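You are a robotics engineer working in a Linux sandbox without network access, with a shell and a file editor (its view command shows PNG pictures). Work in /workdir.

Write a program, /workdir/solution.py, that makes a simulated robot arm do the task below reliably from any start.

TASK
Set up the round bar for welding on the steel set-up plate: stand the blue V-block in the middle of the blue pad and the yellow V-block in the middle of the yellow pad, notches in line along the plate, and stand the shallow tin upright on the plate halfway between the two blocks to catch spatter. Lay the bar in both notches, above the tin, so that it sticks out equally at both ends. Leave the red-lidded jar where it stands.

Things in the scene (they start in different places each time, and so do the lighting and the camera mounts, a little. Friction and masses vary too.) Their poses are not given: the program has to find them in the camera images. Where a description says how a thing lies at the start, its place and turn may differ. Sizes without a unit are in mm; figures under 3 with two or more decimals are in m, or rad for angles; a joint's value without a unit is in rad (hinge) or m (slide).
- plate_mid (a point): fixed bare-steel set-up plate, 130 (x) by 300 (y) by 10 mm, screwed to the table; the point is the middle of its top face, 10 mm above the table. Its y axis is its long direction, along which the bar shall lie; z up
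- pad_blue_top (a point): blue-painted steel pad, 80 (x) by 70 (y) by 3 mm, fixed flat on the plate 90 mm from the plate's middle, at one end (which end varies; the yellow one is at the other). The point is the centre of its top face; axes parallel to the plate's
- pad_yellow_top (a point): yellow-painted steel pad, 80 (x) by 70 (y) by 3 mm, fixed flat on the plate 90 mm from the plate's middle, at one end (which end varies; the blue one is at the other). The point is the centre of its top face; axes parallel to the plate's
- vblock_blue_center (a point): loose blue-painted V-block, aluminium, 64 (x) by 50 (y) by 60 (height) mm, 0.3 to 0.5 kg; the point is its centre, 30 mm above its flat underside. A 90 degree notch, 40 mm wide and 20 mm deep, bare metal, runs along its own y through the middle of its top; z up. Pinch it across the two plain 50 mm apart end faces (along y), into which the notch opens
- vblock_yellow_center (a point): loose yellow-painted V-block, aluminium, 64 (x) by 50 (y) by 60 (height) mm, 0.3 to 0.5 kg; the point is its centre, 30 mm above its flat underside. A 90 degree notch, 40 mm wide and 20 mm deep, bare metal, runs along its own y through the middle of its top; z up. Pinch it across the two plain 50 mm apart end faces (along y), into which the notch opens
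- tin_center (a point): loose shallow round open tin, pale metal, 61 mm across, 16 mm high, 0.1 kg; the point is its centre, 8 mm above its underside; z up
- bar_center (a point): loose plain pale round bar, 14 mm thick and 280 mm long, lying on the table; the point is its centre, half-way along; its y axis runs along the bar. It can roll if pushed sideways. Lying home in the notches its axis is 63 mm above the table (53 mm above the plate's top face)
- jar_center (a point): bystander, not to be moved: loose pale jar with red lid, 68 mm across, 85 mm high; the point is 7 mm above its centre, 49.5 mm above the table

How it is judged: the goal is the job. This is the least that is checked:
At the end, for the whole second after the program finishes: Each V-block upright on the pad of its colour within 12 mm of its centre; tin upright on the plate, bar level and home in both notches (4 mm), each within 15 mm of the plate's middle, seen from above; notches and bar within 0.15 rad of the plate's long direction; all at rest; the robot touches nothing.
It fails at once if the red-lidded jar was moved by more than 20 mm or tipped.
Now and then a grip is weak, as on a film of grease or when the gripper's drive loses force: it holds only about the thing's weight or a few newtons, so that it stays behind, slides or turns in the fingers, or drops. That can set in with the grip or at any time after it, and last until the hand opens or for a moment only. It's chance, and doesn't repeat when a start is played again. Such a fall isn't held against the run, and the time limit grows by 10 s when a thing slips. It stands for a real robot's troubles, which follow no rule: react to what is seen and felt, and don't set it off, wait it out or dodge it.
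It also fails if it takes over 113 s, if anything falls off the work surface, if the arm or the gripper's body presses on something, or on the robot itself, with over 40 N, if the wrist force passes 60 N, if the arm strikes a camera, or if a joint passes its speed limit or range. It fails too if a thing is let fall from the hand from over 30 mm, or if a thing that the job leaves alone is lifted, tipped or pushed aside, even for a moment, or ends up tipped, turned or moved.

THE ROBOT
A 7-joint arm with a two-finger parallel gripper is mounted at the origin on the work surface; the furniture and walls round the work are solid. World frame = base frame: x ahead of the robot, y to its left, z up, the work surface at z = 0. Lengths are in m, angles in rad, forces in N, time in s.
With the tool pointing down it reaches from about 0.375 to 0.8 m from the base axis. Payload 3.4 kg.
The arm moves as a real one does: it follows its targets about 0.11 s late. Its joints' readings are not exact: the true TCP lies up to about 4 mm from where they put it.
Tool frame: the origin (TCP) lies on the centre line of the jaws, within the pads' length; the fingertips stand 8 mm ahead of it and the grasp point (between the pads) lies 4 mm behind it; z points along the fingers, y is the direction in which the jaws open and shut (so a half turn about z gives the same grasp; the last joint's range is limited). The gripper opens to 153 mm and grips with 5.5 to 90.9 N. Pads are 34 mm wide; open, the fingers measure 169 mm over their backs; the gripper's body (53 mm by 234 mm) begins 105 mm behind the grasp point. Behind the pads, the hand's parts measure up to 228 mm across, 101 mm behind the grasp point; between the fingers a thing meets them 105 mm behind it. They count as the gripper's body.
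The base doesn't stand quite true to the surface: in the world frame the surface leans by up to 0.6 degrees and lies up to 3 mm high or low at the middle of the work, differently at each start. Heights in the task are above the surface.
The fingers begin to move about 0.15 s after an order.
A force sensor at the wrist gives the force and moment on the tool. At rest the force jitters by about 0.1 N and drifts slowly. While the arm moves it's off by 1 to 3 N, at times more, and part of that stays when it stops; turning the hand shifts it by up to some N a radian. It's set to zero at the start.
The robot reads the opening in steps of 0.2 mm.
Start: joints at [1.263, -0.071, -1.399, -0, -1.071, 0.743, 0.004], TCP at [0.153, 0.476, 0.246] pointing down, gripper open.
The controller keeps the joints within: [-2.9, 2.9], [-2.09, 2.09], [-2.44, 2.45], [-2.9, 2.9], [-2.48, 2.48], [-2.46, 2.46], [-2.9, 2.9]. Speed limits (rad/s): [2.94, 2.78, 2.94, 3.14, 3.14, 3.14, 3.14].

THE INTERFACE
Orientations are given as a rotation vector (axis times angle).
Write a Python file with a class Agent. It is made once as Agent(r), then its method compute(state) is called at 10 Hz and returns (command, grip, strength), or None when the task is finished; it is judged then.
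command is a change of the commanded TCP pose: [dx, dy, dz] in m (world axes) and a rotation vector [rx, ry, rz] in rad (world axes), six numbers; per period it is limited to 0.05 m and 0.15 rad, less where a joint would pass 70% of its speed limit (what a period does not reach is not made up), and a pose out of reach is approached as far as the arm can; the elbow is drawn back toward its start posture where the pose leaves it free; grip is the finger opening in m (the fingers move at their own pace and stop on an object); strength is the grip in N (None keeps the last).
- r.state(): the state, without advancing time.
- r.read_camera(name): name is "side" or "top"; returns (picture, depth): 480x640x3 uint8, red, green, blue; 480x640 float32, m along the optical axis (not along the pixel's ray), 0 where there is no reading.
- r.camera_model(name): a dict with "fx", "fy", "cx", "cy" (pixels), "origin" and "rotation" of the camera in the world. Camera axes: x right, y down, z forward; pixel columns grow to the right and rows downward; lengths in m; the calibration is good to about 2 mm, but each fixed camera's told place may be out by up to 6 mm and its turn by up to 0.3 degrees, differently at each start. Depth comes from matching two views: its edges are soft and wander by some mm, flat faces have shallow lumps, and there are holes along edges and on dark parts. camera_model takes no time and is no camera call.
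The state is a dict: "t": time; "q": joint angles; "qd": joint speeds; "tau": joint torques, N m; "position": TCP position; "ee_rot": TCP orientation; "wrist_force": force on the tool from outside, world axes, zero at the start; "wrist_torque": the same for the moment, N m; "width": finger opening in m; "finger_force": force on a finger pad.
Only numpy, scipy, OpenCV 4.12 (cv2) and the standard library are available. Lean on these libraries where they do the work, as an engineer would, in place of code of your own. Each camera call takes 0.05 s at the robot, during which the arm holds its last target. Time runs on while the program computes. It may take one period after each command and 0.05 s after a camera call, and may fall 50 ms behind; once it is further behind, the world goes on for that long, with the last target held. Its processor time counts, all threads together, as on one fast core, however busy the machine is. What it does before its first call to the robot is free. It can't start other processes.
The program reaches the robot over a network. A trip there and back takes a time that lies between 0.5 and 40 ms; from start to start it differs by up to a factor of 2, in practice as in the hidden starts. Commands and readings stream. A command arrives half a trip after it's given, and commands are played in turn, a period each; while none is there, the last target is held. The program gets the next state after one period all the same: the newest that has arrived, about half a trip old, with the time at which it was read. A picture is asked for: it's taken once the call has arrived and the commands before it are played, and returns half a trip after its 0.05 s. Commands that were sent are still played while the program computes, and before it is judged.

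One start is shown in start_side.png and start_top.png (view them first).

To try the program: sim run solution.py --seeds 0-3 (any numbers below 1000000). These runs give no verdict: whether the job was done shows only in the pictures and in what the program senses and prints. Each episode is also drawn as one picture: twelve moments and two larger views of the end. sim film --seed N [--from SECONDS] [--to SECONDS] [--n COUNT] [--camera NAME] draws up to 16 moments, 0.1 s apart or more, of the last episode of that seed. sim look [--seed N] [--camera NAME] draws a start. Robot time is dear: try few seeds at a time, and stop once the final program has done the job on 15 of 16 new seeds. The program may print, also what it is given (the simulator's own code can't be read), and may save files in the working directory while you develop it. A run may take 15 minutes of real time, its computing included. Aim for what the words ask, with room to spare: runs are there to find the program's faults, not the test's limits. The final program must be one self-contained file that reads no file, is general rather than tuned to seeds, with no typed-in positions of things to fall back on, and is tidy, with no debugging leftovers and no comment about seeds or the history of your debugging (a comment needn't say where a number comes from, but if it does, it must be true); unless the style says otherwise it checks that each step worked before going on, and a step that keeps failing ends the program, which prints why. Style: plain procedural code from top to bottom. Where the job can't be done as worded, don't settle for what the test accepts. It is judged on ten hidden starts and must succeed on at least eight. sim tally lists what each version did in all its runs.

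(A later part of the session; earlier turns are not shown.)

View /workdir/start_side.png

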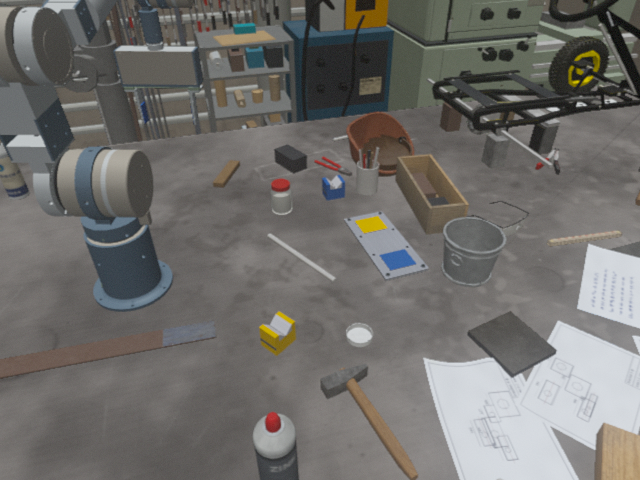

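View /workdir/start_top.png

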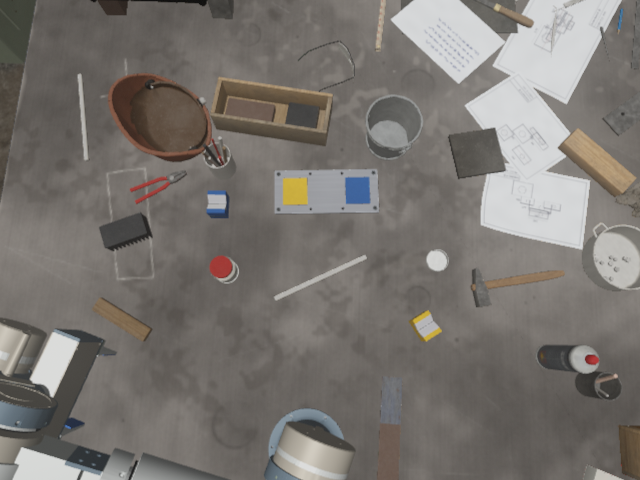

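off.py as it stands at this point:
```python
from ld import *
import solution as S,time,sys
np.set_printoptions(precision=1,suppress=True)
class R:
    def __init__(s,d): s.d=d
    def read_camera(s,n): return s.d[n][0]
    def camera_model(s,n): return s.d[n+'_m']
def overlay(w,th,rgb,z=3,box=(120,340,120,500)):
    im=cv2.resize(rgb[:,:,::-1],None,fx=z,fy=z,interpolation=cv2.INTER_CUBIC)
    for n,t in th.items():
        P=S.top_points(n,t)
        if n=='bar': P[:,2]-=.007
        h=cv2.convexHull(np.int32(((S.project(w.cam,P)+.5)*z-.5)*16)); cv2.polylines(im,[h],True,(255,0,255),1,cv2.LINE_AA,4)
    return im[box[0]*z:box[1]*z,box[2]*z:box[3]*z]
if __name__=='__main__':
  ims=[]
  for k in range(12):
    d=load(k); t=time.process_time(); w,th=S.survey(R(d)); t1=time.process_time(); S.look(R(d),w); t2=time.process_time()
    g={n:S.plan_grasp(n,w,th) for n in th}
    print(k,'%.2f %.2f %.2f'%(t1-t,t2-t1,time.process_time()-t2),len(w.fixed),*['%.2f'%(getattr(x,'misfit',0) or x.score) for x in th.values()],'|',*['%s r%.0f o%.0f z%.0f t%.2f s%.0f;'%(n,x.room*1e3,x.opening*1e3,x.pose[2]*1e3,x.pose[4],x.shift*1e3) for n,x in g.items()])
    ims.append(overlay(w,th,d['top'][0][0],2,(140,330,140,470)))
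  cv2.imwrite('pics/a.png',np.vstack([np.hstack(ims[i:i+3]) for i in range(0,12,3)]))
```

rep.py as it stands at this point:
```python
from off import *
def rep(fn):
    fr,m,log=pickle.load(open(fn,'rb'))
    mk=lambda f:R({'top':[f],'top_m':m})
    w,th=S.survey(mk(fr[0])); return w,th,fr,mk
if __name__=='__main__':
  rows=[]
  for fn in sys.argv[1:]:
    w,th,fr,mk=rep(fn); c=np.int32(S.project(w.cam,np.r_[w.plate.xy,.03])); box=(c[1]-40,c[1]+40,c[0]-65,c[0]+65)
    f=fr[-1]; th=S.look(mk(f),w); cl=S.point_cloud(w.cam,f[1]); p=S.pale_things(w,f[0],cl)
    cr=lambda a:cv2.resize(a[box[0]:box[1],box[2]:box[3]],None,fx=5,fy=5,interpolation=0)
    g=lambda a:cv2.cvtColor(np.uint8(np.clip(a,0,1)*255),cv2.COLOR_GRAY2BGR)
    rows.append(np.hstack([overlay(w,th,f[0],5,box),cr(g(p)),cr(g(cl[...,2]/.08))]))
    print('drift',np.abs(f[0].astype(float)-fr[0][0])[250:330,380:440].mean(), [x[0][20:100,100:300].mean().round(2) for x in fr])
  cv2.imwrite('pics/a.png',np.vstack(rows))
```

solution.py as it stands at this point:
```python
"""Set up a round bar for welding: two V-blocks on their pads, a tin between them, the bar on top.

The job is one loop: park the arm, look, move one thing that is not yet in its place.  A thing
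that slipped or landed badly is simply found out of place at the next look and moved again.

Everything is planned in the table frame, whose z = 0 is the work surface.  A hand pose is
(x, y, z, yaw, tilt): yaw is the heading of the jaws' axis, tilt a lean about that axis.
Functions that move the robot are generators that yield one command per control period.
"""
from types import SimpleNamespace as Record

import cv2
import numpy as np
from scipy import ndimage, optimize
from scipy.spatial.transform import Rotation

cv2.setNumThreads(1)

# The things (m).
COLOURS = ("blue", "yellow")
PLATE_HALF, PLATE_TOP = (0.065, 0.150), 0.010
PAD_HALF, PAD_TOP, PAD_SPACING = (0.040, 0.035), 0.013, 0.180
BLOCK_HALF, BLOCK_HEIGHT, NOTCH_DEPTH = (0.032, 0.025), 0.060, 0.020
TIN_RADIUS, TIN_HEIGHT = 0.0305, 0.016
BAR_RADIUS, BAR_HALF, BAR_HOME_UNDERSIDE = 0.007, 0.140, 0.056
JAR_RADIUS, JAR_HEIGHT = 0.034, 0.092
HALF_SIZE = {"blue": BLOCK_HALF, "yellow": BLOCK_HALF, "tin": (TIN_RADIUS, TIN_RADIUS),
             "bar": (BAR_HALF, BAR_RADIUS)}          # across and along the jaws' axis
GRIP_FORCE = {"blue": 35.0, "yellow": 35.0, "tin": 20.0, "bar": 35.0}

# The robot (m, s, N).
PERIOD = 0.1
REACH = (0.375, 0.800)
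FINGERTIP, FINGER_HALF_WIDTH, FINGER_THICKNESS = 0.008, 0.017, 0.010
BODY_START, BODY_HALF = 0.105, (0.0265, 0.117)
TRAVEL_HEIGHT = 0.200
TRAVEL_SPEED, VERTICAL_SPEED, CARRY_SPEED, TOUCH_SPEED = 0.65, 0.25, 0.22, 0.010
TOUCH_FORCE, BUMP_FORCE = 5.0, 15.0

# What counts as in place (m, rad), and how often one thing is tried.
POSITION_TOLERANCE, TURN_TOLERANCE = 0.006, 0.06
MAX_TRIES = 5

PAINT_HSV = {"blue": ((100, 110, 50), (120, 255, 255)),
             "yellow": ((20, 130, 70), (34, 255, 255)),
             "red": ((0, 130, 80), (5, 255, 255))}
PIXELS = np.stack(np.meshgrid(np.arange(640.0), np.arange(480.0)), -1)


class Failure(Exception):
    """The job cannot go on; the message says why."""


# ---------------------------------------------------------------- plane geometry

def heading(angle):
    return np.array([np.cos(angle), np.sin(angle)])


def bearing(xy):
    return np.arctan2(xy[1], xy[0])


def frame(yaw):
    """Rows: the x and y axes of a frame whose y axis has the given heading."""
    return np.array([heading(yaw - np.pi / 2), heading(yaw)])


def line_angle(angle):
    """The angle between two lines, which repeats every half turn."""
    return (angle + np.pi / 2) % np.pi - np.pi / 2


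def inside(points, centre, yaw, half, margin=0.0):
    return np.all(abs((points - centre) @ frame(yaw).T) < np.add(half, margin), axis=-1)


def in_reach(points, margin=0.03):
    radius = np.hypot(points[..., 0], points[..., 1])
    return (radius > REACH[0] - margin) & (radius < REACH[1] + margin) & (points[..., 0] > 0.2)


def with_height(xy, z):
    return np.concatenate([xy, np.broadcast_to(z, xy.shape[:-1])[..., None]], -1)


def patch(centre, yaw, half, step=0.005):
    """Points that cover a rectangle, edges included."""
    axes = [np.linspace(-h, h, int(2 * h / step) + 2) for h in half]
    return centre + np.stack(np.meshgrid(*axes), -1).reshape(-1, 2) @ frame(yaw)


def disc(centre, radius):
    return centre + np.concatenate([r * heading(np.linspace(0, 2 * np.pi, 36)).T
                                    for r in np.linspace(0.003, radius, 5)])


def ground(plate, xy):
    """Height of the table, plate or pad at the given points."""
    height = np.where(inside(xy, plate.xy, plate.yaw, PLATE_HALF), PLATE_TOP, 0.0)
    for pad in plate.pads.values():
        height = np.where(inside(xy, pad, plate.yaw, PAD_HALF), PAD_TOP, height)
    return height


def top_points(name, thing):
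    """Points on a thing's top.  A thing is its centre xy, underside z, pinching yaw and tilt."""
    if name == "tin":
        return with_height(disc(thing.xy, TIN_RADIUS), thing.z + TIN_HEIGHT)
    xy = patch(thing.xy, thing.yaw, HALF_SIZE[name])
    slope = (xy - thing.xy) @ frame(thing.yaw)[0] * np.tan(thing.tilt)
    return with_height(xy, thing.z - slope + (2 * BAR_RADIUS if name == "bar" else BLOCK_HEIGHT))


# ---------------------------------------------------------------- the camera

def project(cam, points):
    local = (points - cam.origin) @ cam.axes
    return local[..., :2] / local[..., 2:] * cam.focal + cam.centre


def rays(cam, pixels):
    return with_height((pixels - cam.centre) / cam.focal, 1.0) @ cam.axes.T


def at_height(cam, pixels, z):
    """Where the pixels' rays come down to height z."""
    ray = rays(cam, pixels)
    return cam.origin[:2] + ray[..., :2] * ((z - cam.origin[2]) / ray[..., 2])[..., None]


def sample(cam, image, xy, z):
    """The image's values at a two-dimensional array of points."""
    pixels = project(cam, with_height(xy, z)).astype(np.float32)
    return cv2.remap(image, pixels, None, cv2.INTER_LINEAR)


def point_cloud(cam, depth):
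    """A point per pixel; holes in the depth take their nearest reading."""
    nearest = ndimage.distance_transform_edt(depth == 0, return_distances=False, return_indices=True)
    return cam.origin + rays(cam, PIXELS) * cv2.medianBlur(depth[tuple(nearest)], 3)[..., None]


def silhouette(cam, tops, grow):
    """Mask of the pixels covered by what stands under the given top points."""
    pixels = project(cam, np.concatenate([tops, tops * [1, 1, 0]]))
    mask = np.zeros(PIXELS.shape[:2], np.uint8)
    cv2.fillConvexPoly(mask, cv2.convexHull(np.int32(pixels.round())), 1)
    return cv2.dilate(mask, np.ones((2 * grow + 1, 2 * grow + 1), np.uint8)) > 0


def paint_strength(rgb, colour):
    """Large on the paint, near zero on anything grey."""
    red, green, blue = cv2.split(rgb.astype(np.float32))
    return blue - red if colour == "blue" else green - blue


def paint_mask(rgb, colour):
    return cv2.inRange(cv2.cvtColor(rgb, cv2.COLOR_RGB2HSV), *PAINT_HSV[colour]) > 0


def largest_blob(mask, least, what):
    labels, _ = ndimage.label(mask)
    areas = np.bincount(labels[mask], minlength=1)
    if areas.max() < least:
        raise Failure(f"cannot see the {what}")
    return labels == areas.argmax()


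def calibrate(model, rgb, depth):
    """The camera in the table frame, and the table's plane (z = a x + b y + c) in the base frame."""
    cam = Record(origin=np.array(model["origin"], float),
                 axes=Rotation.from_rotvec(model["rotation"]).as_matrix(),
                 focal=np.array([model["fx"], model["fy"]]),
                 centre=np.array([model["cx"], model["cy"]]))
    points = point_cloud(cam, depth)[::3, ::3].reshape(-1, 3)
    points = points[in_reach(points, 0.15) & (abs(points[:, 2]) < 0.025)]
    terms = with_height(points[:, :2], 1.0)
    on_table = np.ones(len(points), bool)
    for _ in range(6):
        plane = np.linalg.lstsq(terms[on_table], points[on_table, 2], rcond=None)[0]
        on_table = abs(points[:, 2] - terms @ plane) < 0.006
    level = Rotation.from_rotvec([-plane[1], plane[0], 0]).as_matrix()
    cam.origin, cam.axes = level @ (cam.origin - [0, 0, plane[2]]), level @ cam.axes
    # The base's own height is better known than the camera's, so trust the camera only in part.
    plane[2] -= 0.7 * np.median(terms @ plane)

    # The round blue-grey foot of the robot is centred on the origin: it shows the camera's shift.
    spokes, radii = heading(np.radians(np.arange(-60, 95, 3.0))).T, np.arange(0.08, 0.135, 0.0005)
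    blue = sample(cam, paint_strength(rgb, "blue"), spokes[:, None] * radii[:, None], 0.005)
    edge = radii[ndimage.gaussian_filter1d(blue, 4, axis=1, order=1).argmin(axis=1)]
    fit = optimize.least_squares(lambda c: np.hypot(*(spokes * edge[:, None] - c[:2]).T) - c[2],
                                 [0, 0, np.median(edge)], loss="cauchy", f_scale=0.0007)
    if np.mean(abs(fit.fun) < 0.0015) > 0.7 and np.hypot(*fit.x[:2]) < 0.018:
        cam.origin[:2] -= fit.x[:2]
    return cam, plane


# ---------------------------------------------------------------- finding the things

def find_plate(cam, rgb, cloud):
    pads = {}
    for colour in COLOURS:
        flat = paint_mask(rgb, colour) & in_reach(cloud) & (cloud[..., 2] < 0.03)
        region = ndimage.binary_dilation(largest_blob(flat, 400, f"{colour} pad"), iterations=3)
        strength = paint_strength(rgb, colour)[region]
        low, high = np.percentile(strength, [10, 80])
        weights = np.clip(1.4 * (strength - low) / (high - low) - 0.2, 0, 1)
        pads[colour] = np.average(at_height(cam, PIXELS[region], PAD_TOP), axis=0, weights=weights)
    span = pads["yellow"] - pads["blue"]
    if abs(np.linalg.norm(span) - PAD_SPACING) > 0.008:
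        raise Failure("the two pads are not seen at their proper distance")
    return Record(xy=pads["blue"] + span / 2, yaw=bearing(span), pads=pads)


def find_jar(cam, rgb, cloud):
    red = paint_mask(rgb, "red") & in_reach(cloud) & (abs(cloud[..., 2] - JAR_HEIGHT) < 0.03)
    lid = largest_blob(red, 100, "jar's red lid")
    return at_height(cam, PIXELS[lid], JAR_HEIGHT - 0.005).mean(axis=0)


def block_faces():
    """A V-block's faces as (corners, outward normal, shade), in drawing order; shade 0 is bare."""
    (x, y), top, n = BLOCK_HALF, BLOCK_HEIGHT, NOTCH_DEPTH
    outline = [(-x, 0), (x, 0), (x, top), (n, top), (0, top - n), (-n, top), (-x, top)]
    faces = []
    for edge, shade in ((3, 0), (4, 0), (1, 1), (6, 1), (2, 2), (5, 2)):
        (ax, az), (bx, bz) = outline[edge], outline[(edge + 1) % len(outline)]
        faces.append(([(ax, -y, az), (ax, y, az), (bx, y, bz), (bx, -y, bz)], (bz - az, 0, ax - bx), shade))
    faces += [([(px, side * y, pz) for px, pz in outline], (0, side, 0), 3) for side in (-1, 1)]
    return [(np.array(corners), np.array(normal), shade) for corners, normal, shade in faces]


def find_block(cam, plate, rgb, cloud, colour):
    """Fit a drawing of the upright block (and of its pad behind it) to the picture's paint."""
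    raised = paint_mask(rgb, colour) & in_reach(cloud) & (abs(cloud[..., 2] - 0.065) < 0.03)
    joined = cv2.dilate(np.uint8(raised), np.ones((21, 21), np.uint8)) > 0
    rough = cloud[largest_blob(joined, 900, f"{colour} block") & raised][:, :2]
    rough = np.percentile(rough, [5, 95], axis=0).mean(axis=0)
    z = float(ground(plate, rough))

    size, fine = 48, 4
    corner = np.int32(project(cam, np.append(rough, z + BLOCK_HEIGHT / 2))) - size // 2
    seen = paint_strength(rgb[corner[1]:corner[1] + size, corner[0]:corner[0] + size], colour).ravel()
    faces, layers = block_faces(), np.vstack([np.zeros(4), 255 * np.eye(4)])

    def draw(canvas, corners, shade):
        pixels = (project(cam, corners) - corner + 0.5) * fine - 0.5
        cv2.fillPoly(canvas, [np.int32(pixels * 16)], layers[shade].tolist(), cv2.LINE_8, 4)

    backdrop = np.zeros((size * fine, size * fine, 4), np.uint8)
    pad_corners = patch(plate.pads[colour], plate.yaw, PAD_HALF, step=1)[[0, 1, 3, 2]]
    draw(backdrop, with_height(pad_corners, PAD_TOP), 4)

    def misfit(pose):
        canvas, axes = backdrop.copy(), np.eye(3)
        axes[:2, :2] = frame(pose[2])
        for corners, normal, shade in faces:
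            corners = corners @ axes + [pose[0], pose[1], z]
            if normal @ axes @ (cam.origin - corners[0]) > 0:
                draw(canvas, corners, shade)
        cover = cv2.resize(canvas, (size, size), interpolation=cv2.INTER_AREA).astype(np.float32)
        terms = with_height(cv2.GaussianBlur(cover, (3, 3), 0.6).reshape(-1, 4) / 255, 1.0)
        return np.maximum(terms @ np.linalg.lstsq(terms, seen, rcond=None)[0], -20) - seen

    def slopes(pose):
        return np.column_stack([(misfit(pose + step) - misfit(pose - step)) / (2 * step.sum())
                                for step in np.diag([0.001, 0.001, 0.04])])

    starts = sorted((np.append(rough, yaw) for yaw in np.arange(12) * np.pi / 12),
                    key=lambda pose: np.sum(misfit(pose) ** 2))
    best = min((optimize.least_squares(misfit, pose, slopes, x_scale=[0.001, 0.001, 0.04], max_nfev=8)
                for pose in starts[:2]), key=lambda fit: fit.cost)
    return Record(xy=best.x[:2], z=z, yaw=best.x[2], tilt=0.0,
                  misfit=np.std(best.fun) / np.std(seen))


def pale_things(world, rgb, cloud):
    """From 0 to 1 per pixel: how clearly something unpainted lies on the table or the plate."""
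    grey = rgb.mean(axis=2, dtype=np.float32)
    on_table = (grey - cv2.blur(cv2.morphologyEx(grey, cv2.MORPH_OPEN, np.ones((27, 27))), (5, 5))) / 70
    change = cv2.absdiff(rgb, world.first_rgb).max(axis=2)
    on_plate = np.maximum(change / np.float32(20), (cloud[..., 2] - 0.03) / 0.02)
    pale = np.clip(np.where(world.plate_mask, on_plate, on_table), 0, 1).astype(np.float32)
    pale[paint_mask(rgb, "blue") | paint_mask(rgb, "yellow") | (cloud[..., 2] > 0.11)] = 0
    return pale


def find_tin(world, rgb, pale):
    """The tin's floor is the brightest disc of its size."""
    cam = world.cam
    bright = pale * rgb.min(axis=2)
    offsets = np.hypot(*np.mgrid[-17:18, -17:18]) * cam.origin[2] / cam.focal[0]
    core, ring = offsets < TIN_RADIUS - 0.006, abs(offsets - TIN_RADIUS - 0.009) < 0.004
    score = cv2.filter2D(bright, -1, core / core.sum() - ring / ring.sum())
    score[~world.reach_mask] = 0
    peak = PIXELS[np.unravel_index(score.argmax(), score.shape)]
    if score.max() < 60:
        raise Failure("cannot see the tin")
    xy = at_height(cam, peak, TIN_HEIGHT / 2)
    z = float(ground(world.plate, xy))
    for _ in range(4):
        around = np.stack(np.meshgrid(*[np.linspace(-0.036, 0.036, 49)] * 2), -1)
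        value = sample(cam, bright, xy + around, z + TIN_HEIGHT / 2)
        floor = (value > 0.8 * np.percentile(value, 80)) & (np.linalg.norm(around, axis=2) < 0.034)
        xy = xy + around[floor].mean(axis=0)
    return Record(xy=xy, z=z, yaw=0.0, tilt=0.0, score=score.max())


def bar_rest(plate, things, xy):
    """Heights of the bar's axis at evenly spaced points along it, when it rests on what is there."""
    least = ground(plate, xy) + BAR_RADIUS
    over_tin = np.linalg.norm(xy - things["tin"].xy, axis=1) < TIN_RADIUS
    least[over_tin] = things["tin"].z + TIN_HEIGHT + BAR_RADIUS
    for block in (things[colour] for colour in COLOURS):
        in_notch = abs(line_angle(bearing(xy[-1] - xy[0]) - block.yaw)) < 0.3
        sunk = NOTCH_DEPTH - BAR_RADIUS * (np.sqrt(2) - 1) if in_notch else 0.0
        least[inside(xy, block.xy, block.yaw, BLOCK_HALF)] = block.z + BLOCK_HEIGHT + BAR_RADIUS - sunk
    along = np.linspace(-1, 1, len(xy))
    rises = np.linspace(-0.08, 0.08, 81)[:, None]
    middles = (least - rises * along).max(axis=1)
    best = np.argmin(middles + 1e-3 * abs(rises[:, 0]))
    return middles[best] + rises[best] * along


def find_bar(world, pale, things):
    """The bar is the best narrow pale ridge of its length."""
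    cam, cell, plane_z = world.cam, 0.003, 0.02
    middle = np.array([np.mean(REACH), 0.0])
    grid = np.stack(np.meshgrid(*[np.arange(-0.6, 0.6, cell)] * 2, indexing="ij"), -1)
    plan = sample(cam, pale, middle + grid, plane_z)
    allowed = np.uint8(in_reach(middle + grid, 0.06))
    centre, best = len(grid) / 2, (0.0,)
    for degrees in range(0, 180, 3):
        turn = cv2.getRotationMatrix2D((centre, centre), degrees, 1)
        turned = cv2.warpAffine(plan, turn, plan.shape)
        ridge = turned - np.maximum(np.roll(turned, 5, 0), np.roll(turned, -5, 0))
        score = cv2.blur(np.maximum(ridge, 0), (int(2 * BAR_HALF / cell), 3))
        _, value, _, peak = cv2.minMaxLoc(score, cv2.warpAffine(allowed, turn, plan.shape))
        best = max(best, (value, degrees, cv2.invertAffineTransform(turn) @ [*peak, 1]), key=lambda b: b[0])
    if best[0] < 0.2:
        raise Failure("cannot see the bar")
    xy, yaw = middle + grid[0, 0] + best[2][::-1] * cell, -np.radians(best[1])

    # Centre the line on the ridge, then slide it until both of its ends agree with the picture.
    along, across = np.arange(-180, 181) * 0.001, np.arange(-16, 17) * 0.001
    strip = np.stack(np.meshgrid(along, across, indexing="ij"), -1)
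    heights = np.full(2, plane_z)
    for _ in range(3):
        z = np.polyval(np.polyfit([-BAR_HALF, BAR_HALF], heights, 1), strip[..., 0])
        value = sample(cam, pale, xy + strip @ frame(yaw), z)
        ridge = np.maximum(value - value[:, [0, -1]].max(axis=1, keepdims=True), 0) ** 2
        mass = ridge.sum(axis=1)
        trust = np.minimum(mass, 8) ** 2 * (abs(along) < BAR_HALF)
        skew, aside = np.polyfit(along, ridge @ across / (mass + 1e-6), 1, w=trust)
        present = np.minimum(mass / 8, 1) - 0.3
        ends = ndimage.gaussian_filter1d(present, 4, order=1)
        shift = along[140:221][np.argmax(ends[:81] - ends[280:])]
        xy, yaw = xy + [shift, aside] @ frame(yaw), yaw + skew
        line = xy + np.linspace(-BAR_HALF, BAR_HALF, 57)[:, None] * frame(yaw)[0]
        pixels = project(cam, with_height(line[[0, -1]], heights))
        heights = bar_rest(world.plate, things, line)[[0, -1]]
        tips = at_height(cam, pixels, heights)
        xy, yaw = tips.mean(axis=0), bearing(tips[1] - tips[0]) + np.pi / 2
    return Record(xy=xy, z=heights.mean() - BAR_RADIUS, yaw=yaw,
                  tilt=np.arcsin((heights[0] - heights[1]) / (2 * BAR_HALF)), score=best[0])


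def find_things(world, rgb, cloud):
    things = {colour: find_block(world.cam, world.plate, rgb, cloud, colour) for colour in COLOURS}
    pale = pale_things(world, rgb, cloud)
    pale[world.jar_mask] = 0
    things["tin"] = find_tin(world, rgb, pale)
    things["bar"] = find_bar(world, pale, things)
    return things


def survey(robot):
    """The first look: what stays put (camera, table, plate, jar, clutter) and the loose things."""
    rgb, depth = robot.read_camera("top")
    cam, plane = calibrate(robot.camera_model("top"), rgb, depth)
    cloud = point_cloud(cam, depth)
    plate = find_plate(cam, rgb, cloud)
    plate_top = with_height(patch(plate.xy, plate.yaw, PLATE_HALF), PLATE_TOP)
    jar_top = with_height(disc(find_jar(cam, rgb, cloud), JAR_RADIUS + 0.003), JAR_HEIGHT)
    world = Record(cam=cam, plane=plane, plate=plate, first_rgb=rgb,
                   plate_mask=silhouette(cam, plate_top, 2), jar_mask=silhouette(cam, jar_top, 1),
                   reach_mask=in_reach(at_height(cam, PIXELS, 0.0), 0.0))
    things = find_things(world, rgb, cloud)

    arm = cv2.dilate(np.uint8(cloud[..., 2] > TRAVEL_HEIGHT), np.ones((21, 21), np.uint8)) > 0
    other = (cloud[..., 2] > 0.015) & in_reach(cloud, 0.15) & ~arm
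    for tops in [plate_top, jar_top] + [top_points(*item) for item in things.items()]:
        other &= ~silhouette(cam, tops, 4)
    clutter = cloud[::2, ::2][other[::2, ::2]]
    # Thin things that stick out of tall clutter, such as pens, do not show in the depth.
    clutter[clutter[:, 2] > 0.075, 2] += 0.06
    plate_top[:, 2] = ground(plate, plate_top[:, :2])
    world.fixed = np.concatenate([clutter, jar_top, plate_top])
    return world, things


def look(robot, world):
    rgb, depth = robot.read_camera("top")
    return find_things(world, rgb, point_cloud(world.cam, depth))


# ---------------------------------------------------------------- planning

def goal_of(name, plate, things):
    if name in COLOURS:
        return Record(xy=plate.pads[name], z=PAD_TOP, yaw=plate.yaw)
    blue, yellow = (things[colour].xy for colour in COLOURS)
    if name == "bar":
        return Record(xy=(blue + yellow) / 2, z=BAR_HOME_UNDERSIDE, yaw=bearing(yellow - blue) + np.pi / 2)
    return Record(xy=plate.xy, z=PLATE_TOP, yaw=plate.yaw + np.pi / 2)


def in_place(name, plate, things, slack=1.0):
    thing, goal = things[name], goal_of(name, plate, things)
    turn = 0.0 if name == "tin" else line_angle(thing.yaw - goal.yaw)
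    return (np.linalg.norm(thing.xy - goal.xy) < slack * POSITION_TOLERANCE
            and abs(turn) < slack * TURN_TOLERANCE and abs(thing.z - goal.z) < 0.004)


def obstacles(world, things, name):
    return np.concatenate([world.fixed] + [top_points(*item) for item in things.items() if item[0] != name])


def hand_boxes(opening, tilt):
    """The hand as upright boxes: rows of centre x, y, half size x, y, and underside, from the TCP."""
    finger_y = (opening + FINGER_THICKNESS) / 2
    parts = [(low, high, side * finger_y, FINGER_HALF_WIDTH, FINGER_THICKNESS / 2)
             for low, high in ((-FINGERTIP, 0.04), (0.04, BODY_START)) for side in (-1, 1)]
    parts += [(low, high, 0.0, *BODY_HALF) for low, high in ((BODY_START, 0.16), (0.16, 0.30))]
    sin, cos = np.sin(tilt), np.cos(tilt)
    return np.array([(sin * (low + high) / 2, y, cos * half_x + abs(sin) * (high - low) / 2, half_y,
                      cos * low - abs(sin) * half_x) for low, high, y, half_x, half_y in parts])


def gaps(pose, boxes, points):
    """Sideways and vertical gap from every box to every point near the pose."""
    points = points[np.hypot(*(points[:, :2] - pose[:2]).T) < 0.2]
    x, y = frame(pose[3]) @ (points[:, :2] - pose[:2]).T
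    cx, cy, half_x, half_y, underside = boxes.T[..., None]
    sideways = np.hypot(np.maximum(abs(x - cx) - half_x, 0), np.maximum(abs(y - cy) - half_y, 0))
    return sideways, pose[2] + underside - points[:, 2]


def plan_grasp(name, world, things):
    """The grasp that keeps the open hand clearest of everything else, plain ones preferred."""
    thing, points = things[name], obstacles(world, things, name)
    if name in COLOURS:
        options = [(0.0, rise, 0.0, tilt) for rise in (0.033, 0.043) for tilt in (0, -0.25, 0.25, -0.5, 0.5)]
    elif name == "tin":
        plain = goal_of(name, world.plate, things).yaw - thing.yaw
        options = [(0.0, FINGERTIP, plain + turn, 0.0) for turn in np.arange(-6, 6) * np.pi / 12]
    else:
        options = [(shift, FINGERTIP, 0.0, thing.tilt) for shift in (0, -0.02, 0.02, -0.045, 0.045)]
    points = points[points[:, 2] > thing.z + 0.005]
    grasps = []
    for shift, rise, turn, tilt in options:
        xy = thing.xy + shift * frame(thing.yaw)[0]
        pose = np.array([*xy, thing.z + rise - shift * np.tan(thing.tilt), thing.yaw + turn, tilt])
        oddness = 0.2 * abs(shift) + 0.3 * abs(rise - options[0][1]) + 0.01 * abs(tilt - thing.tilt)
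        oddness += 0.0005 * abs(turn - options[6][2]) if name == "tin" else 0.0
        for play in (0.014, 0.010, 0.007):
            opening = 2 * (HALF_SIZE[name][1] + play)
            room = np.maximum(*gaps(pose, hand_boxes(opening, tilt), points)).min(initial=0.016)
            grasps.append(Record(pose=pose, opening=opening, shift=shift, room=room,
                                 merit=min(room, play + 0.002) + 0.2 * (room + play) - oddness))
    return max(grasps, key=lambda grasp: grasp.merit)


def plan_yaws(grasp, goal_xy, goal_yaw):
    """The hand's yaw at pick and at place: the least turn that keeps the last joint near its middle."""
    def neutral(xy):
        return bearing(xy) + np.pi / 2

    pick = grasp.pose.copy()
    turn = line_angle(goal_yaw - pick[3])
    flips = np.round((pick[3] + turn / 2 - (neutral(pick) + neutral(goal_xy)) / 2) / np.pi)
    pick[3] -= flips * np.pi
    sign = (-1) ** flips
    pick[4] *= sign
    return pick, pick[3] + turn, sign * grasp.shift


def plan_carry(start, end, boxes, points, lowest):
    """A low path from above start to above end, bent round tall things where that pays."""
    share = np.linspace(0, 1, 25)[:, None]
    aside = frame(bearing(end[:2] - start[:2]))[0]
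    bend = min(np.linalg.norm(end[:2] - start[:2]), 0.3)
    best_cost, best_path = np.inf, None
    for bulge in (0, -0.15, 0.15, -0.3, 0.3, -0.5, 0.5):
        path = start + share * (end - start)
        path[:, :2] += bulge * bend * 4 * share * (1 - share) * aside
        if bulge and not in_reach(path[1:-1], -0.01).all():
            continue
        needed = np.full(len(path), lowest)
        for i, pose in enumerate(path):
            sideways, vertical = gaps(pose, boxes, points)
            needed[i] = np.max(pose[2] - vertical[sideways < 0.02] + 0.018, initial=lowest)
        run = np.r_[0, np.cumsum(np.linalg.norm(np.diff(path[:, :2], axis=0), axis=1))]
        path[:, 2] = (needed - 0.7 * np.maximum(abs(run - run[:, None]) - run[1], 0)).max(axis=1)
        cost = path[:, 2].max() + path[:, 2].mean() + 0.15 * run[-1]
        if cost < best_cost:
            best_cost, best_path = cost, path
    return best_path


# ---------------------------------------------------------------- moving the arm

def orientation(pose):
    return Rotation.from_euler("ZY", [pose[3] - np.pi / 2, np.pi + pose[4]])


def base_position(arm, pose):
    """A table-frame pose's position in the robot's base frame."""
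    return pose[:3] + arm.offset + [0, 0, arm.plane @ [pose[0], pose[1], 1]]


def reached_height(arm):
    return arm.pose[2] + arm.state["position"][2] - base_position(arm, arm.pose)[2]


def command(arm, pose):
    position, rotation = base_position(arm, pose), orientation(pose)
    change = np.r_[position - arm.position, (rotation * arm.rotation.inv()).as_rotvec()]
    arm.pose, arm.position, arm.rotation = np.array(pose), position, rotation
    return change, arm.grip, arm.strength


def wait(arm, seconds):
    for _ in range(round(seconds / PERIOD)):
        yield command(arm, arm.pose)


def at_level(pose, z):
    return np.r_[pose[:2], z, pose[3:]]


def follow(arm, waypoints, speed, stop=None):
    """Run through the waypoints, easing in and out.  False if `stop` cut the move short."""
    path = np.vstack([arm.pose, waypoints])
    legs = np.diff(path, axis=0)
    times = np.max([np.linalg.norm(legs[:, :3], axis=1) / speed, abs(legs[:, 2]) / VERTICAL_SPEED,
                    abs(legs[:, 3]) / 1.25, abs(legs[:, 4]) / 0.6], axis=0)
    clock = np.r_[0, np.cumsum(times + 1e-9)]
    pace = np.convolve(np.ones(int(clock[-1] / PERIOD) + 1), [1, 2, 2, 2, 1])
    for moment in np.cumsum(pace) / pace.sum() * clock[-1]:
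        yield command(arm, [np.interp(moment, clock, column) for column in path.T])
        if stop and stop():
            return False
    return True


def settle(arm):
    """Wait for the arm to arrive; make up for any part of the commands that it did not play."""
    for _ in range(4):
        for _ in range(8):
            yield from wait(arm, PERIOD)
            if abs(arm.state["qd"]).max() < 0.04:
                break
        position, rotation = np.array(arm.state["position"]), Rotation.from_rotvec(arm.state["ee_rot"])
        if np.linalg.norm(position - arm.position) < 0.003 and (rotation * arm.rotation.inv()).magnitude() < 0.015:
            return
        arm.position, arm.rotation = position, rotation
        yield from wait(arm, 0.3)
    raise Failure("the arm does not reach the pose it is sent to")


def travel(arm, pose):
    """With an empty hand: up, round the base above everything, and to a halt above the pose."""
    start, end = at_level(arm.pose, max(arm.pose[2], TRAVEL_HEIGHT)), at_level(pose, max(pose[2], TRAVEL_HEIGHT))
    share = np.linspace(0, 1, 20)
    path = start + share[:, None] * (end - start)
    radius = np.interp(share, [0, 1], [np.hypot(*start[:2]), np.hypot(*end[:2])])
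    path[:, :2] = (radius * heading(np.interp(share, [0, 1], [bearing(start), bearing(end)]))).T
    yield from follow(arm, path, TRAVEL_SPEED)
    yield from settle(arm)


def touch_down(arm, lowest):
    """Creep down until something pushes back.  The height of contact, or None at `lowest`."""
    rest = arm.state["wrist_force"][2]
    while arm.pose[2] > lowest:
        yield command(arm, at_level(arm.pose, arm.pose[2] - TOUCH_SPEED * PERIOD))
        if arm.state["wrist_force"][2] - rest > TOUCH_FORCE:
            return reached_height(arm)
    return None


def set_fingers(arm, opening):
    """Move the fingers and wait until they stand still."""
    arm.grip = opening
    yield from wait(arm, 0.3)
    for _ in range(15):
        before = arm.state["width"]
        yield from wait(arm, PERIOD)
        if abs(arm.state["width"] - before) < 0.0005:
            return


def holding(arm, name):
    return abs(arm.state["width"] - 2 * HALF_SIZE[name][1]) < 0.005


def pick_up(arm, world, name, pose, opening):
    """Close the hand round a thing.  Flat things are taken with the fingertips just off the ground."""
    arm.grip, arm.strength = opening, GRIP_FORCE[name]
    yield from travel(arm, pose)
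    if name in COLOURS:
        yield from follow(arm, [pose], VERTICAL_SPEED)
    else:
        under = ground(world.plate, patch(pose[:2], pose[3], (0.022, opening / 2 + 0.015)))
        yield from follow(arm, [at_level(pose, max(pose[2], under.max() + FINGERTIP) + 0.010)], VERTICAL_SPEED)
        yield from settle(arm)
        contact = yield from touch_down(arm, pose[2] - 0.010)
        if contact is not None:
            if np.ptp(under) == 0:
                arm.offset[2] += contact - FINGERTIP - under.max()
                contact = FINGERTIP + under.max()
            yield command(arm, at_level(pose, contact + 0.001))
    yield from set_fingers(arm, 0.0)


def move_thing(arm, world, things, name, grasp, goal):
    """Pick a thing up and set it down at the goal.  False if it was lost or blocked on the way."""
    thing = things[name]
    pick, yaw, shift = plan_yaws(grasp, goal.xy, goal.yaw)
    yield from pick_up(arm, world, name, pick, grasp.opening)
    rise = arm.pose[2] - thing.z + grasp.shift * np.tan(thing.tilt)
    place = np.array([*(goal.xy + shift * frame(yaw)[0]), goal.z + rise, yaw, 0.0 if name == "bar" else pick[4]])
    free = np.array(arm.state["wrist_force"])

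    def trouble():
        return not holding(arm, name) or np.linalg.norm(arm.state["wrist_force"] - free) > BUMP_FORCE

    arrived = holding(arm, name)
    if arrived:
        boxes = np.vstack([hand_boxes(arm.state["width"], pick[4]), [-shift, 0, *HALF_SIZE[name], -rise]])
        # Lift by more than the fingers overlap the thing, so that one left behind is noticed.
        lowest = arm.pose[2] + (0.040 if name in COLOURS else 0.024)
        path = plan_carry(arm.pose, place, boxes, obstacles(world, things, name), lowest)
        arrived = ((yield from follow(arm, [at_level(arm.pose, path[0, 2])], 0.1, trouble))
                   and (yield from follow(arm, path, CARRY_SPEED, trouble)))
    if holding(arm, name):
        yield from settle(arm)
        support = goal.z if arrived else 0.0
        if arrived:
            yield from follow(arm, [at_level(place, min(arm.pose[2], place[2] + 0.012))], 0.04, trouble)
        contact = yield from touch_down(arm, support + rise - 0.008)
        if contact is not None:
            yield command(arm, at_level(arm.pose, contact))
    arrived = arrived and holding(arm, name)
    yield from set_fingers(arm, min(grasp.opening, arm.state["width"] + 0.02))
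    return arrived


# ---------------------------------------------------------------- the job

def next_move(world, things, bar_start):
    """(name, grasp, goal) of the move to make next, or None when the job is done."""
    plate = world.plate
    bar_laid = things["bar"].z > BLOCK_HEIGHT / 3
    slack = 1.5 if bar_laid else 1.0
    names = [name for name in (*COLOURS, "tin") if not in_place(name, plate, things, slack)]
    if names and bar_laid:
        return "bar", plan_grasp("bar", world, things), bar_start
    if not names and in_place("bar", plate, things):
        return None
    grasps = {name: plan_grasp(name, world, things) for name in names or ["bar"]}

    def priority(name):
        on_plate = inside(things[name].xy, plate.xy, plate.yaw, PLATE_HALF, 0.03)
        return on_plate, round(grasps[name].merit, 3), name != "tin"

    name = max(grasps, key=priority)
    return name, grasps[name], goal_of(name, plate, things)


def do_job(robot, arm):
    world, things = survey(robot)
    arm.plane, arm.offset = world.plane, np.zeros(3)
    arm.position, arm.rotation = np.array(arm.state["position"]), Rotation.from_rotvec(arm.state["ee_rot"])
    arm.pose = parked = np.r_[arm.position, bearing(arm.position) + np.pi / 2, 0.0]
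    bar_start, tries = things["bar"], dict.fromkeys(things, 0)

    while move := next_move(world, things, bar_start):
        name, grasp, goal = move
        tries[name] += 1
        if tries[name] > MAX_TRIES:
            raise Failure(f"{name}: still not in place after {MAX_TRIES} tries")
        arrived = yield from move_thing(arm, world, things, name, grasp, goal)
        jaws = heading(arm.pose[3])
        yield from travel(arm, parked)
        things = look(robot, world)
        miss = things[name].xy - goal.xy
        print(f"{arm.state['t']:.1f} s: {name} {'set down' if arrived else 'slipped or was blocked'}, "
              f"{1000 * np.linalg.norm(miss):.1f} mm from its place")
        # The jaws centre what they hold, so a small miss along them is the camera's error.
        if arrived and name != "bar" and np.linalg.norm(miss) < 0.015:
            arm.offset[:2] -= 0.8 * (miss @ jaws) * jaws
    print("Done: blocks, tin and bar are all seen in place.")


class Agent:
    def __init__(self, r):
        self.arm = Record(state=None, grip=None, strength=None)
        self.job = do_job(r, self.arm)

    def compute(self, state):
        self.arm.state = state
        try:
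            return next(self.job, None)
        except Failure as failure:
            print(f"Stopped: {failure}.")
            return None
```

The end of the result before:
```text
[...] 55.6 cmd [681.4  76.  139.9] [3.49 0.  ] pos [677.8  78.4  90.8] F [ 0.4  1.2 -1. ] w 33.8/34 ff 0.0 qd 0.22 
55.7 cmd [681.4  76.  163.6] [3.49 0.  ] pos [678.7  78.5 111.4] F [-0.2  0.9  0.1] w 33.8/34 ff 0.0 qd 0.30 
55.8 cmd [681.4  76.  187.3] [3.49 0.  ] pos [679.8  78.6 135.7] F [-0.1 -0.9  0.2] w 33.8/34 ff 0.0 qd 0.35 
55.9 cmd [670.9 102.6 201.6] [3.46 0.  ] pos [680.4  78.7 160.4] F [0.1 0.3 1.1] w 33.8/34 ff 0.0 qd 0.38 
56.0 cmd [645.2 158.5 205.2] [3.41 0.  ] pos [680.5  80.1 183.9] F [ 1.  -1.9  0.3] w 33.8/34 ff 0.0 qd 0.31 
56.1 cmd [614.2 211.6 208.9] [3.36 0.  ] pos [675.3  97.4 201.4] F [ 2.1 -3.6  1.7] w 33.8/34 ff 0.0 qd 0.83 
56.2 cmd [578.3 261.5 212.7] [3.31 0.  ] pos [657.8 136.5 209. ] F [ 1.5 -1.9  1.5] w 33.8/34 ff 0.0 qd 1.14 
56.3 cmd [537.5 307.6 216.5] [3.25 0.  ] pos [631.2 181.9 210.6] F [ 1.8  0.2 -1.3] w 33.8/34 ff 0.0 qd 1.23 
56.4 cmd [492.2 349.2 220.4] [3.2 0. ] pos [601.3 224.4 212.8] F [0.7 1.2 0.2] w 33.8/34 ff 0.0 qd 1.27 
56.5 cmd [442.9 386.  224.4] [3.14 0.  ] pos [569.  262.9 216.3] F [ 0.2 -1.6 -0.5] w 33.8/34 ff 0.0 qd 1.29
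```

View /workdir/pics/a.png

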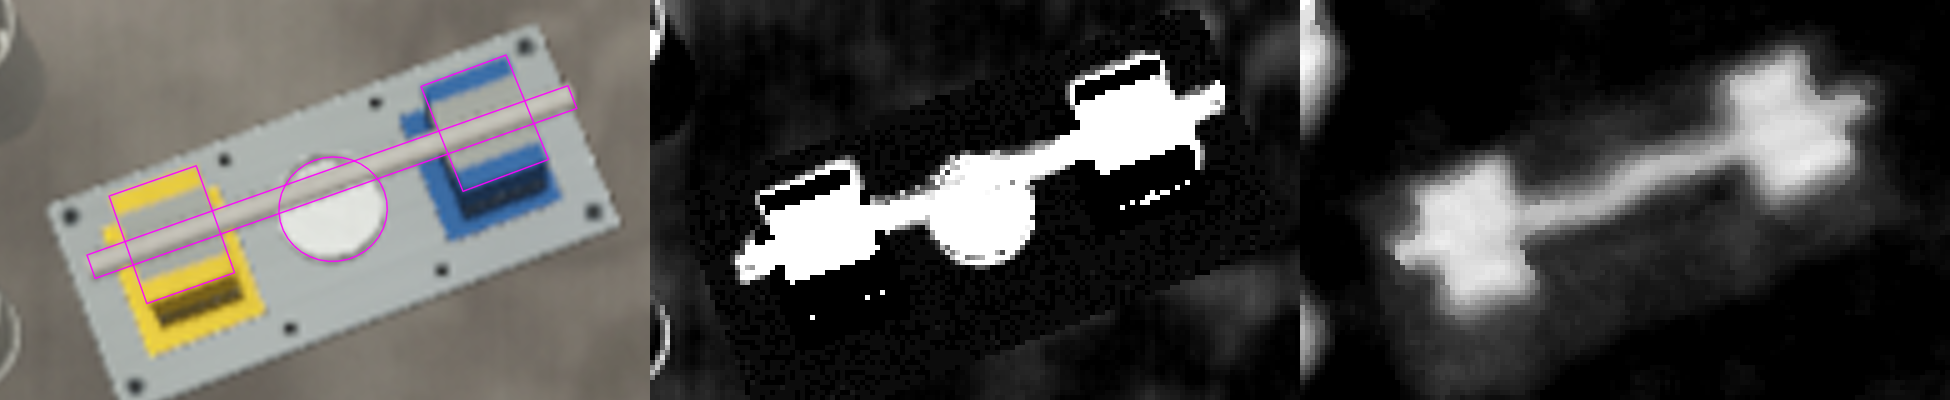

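```bash
cd /workdir; cat > ed.py <<'E'
import re
def edit(pairs,fn='/workdir/solution.py'):
    s=open(fn).read()
    for a,b in pairs:
        if isinstance(a,tuple):
            i=s.index(a[0]); j=s.index(a[1],i); s=s[:i]+b+s[j:]
        else:
            assert s.count(a)==1,(s.count(a),a); s=s.replace(a,b)
    open(fn,'w').write(s)
    open('/workdir/dev.py','w').write(s+open('/workdir/tail_dev.py').read())
E
cat > e1.py <<'E'
from ed import edit
edit([
("0.65, 0.25, 0.22, 0.010","0.48, 0.25, 0.20, 0.010"),
("TOUCH_FORCE, BUMP_FORCE = 5.0, 15.0","TOUCH_FORCE, BUMP_FORCE = 5.0, 18.0"),
('''"tin": 20.0, "bar": 35.0}
''','''"tin": 20.0, "bar": 35.0}
# How far below its planned height a thing could hang and still be in the fingers.
SAG = {"blue": 0.036, "yellow": 0.036, "tin": 0.015, "bar": 0.015}
'''),
('def calibrate(','''def fit_circle(cam, image, near, z, degrees, radii):
    """Centre of the circle at which the image falls off outward, and the share of edge found on it."""
    spokes = heading(np.radians(degrees)).T
    values = sample(cam, image, near + spokes[:, None] * radii[:, None], z)
    radius = radii[ndimage.gaussian_filter1d(values, 4, axis=1, order=1).argmin(axis=1)]
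    fit = optimize.least_squares(lambda c: np.hypot(*(spokes * radius[:, None] - c[:2]).T) - c[2],
                                 [0, 0, np.median(radius)], loss="cauchy", f_scale=0.001)
    return near + fit.x[:2], np.mean(abs(fit.fun) < 0.0015)


def calibrate('''),
(("    spokes, radii = heading(np.radians(np.arange(-60","    return cam, plane"),
'''    shift, share = fit_circle(cam, paint_strength(rgb, "blue"), np.zeros(2), 0.005,
                              np.arange(-60, 95, 3), np.arange(0.08, 0.135, 0.0005))
    if share > 0.7 and np.linalg.norm(shift) < 0.018:
        cam.origin[:2] -= shift
'''),
(("def pale_things","def bar_rest"),'''def pale_things(world, rgb, cloud):
    """From 0 to 1 per pixel: how clearly something unpainted lies on the table or the plate."""
    grey = rgb.mean(axis=2, dtype=np.float32)
    table = cv2.blur(cv2.morphologyEx(grey, cv2.MORPH_OPEN, np.ones((27, 27), np.uint8)), (5, 5))
    change = cv2.absdiff(rgb, world.first_rgb).max(axis=2).astype(np.float32)
    pale = np.clip(np.where(world.plate_mask, (change - 3) / 10, (grey - table) / 70), 0, 1)
    painted = ndimage.binary_dilation(paint_mask(rgb, "blue") | paint_mask(rgb, "yellow"))
    pale[painted | world.jar_mask | (cloud[..., 2] > 0.11) | (world.scenery_mask & (change < 8))] = 0
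    return pale


def find_tin(world, rgb, pale):
    """The tin's floor is the brightest disc of its size."""
    cam = world.cam
    offsets = np.hypot(*np.mgrid[-17:18, -17:18]) * cam.origin[2] / cam.focal[0]
    core, ring = offsets < TIN_RADIUS - 0.006, abs(offsets - TIN_RADIUS - 0.009) < 0.004
    score = cv2.filter2D(pale * rgb.min(axis=2), -1, core / core.sum() - ring / ring.sum())
    _, best, _, peak = cv2.minMaxLoc(score, np.uint8(world.reach_mask))
    if best < 80:
        raise Failure("cannot see the tin")
    xy = at_height(cam, np.array(peak), TIN_HEIGHT / 2)
    z = float(ground(world.plate, xy))
    for _ in range(2):
        xy, _ = fit_circle(cam, pale, xy, z + TIN_HEIGHT / 2, np.arange(0, 360, 6),
                           np.arange(0.018, 0.042, 0.0005))
    return Record(xy=xy, z=z, yaw=0.0, tilt=0.0, score=best)


'''),
("    pale[world.jar_mask] = 0\n",""),
("reach_mask=in_reach(at_height(cam, PIXELS, 0.0), 0.0))","reach_mask=in_reach(at_height(cam, PIXELS, 0.0), 0.0), scenery_mask=False)"),
(('    other = (cloud[..., 2] > 0.015)','    clutter = cloud'),'''    world.scenery_mask = ~np.any([silhouette(cam, top_points(*item), 4) for item in things.items()], axis=0)
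    other = world.scenery_mask & ~(arm | silhouette(cam, plate_top, 4) | silhouette(cam, jar_top, 4))
    other &= (cloud[..., 2] > 0.015) & in_reach(cloud, 0.15)
'''),
("if best[0] < 0.2:","if best[0] < 0.15:"),
("vertical[sideways < 0.02] + 0.018","vertical[sideways < 0.02] + CARRY_MARGIN"),
("TRAVEL_HEIGHT = 0.200","TRAVEL_HEIGHT, CARRY_MARGIN = 0.200, 0.005"),
(("def move_thing","# ---------------------------------------------------------------- the job"),'''def set_down(arm, name, z):
    """Lower the held thing, expected to land with the hand at height z, until it is felt to rest."""
    yield from follow(arm, [at_level(arm.pose, min(arm.pose[2], z + SAG[name] + CARRY_MARGIN))], 0.1)
    yield from settle(arm)
    contact = yield from touch_down(arm, z - 0.008)
    if contact is not None:
        yield command(arm, at_level(arm.pose, contact))


def move_thing(arm, world, things, name, grasp, goal):
    """Pick a thing up and set it down at the goal.  False if it was lost or blocked on the way."""
    thing = things[name]
    pick, yaw, shift = plan_yaws(grasp, goal.xy, goal.yaw)
    yield from pick_up(arm, world, name, pick, grasp.opening)
    pick, free = arm.pose, np.array(arm.state["wrist_force"])
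    rise = pick[2] - thing.z + grasp.shift * np.tan(thing.tilt)
    place = np.array([*(goal.xy + shift * frame(yaw)[0]), goal.z + rise, yaw, 0.0 if name == "bar" else pick[4]])

    def trouble():
        return not holding(arm, name) or np.linalg.norm(arm.state["wrist_force"] - free) > BUMP_FORCE

    arrived = holding(arm, name)
    if arrived:
        boxes = hand_boxes(arm.state["width"], pick[4]) - [0, 0, 0, 0, 0.015]
        boxes = np.vstack([boxes, [-shift, 0, *HALF_SIZE[name], -rise - SAG[name]]])
        path = plan_carry(pick, place, boxes, obstacles(world, things, name), pick[2] + SAG[name] + CARRY_MARGIN)
        arrived = ((yield from follow(arm, path[:1], 0.1, trouble))
                   and (yield from follow(arm, path, CARRY_SPEED, trouble)))
        if arrived:
            yield from set_down(arm, name, place[2])
        else:
            # Whatever is still in the fingers goes back to where it came from.
            done = np.linalg.norm(path[:, :2] - arm.pose[:2], axis=1).argmin()
            yield from wait(arm, 0.1)
            if not hand_empty(arm):
                yield from follow(arm, path[max(done - 1, 0)::-1], CARRY_SPEED / 2, lambda: hand_empty(arm))
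            if not hand_empty(arm):
                yield from set_down(arm, name, pick[2])
    arrived = arrived and holding(arm, name)
    yield from set_fingers(arm, min(grasp.opening, arm.state["width"] + 0.02))
    return arrived


'''),
('def pick_up(','''def hand_empty(arm):
    return arm.state["width"] < 0.003


def pick_up('''),
("    while arm.pose[2] > lowest:\n","    while arm.pose[2] > lowest and not hand_empty(arm):\n"),
])
E
python3 e1.py; OMP_NUM_THREADS=1 python3 off.py | cut -c1-50; python3 rep.py runs/17804291.pkl; sim run dev.py --seeds 0,2,3,4
```

```text
0 0.30 0.22 0.02 5109 0.18 0.18 230.46 0.77 | blue
1 0.28 0.22 0.02 4939 0.16 0.15 213.94 0.75 | blue
2 0.30 0.24 0.02 4985 0.19 0.19 209.51 0.68 | blue
3 0.30 0.22 0.02 4948 0.19 0.18 230.02 0.76 | blue
4 0.29 0.23 0.02 5006 0.18 0.22 203.01 0.81 | blue
5 0.30 0.24 0.02 5069 0.21 0.17 206.14 0.74 | blue
6 0.30 0.23 0.02 4967 0.24 0.20 200.00 0.82 | blue
7 0.28 0.23 0.02 5257 0.21 0.20 206.38 0.77 | blue
8 0.29 0.22 0.02 4906 0.16 0.16 205.76 0.77 | blue
9 0.31 0.24 0.02 4930 0.18 0.18 194.85 0.80 | blue
10 0.30 0.23 0.02 5072 0.20 0.15 214.03 0.76 | blu
11 0.30 0.23 0.02 5021 0.17 0.14 211.60 0.74 | blu
drift 5.62625 [np.float64(103.8), np.float64(103.79), np.float64(103.8), np.float64(103.8), np.float64(103.82)]
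seed 0: stopped at 123.01 s: out of time (123.01 s, 2.01 s of it while the program computed)
  peaks (forces smoothed over 0.04 s; joint_speed as a share of its limit): {'wrist_N': 19.79, 'joint_speed': 0.48}
  printed:
          blue(6.7 -4.8 z13 a-0.017 q0.21)
    15.6 s: blue set down, 8.2 mm from its place
          blue(-0.7 -1.0 z13 a-0.009 q0.24)
    29.5 s: blue set down, 1.2 mm from its place
          blue(-0.8 -1.1 z13 a0.002 q0.24) yellow(2.3 0.2 z13 a-0.016 q0.20)
    44.8 s: yellow set down, 2.3 mm from its place
          blue(-0.6 -0.9 z13 a-0.003 q0.23) yellow(2.4 0.3 z13 a-0.017 q0.19) tin(-6.4 -5.8 z10 a0.000 q232.02)
    59.8 s: tin set down, 8.6 mm from its place
          blue(-0.7 -1.0 z13 a0.001 q0.23) yellow(2.5 0.2 z13 a-0.017 q0.20) tin(-3.7 -1.3 z10 a0.000 q231.78)
    72.8 s: tin set down, 3.9 mm from its place
          blue(8.2 -1.0 z13 a-0.026 q0.34) yellow(14.0 0.2 z13 a-0.034 q0.28) tin(-4.6 -2.3 z10 a0.000 q199.91) bar(0.1 2.0 z56 a0.005 q0.30)
    86.2 s: bar set down, 10.5 mm from its place
          blue(17.2 -1.6 z13 a-0.037 q0.20) yellow(25.4 -0.6 z13 a-0.042 q0.16) tin(-3.1 -1.5 z10 a0.000 q231.76)
    100.0 s: bar set down, 11.4 mm from its place
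          blue(-0.5 -0.1 z13 a-0.016 q0.23) yellow(25.6 -0.6 z13 a-0.040 q0.17) tin(-3.7 -1.4 z10 a0.000 q231.79)
    113.8 s: blue set down, 0.5 mm from its place
seed 2: ran (61.06 s, 1.21 s of it while the program computed)
  peaks (forces smoothed over 0.04 s; joint_speed as a share of its limit): {'wrist_N': 22.46, 'joint_speed': 0.45}
  printed:
          blue(-0.5 -2.4 z13 a-0.015 q0.23)
    15.3 s: blue set down, 2.5 mm from its place
          blue(-0.3 -2.6 z13 a-0.011 q0.23) yellow(-1.1 0.1 z13 a-0.018 q0.23)
    29.9 s: yellow set down, 1.1 mm from its place
          blue(-0.5 -2.7 z13 a-0.014 q0.23) yellow(-1.2 -0.2 z13 a-0.003 q0.23) tin(1.8 0.9 z10 a0.000 q218.88)
    46.0 s: tin set down, 2.0 mm from its place
          blue(-0.5 -2.5 z13 a-0.012 q0.37) yellow(0.2 -0.3 z13 a-0.009 q0.33) tin(2.0 -0.1 z10 a0.000 q153.73) bar(0.7 -0.2 z56 a0.003 q0.29)
    59.5 s: bar set down, 1.3 mm from its place
    Done: blocks, tin and bar are all seen in place.
    /workdir/runs/17923770.pkl offset [-0.8  2.2 -0.9]
seed 3: ran (62.44 s, 1.23 s of it while the program computed)
  peaks (forces smoothed over 0.04 s; joint_speed as a share of its limit): {'wrist_N': 24.17, 'joint_speed': 0.31}
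  printed:
          blue(1.0 -2.6 z13 a-0.001 q0.22)
    15.5 s: blue set down, 2.8 mm from its place
          blue(0.8 -2.5 z13 a-0.002 q0.22) yellow(-1.6 -0.2 z13 a-0.012 q0.21)
    30.1 s: yellow set down, 1.6 mm from its place
          blue(0.8 -2.5 z13 a-0.001 q0.22) yellow(-1.5 -0.1 z13 a-0.011 q0.22) tin(2.9 0.4 z10 a0.000 q238.98)
    46.4 s: tin set down, 2.9 mm from its place
          blue(1.7 -2.5 z13 a0.008 q0.34) yellow(1.5 0.3 z13 a-0.005 q0.33) tin(2.6 0.9 z10 a0.000 q172.07) bar(0.1 1.3 z56 a-0.004 q0.25)
    60.9 s: bar set down, 2.5 mm from its place
    Done: blocks, tin and bar are all seen in place.
    /workdir/runs/17921725.pkl offset [-2.4  2.  -0.5]
seed 4: ran (76.57 s, 1.47 s of it while the program computed)
  peaks (forces smoothed over 0.04 s; joint_speed as a share of its limit): {'wrist_N': 21.43, 'joint_speed': 0.41}
  printed:
          blue(-5.4 -5.8 z13 a-0.019 q0.26)
    15.6 s: blue set down, 7.9 mm from its place
          blue(-0.6 -1.4 z13 a-0.009 q0.25)
    29.4 s: blue set down, 1.5 mm from its place
          blue(-0.6 -1.4 z13 a-0.009 q0.25) tin(0.5 0.1 z10 a0.000 q210.51)
    45.3 s: tin set down, 0.5 mm from its place
          blue(-0.5 -1.2 z13 a-0.015 q0.26) yellow(1.2 -0.5 z13 a-0.014 q0.24) tin(0.4 0.0 z10 a0.000 q210.50)
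    61.1 s: yellow set down, 1.3 mm from its place
          blue(-1.0 -1.2 z13 a-0.031 q0.39) yellow(1.8 -1.0 z13 a-0.024 q0.33) tin(0.7 -0.0 z10 a0.000 q171.00) bar(1.2 1.5 z56 a0.000 q0.37)
    74.9 s: bar set down, 1.7 mm from its place
    Done: blocks, tin and bar are all seen in place.
    /workdir/runs/17927752.pkl offset [1.7 5.9 3.6]
seed 0 drawn, picture: /workdir/pics/film_20_0.png
seed 2 drawn, picture: /workdir/pics/film_20_2.png
seed 3 drawn, picture: /workdir/pics/film_20_3.png
seed 4 drawn, picture: /workdir/pics/film_20_4.png
4 run
```

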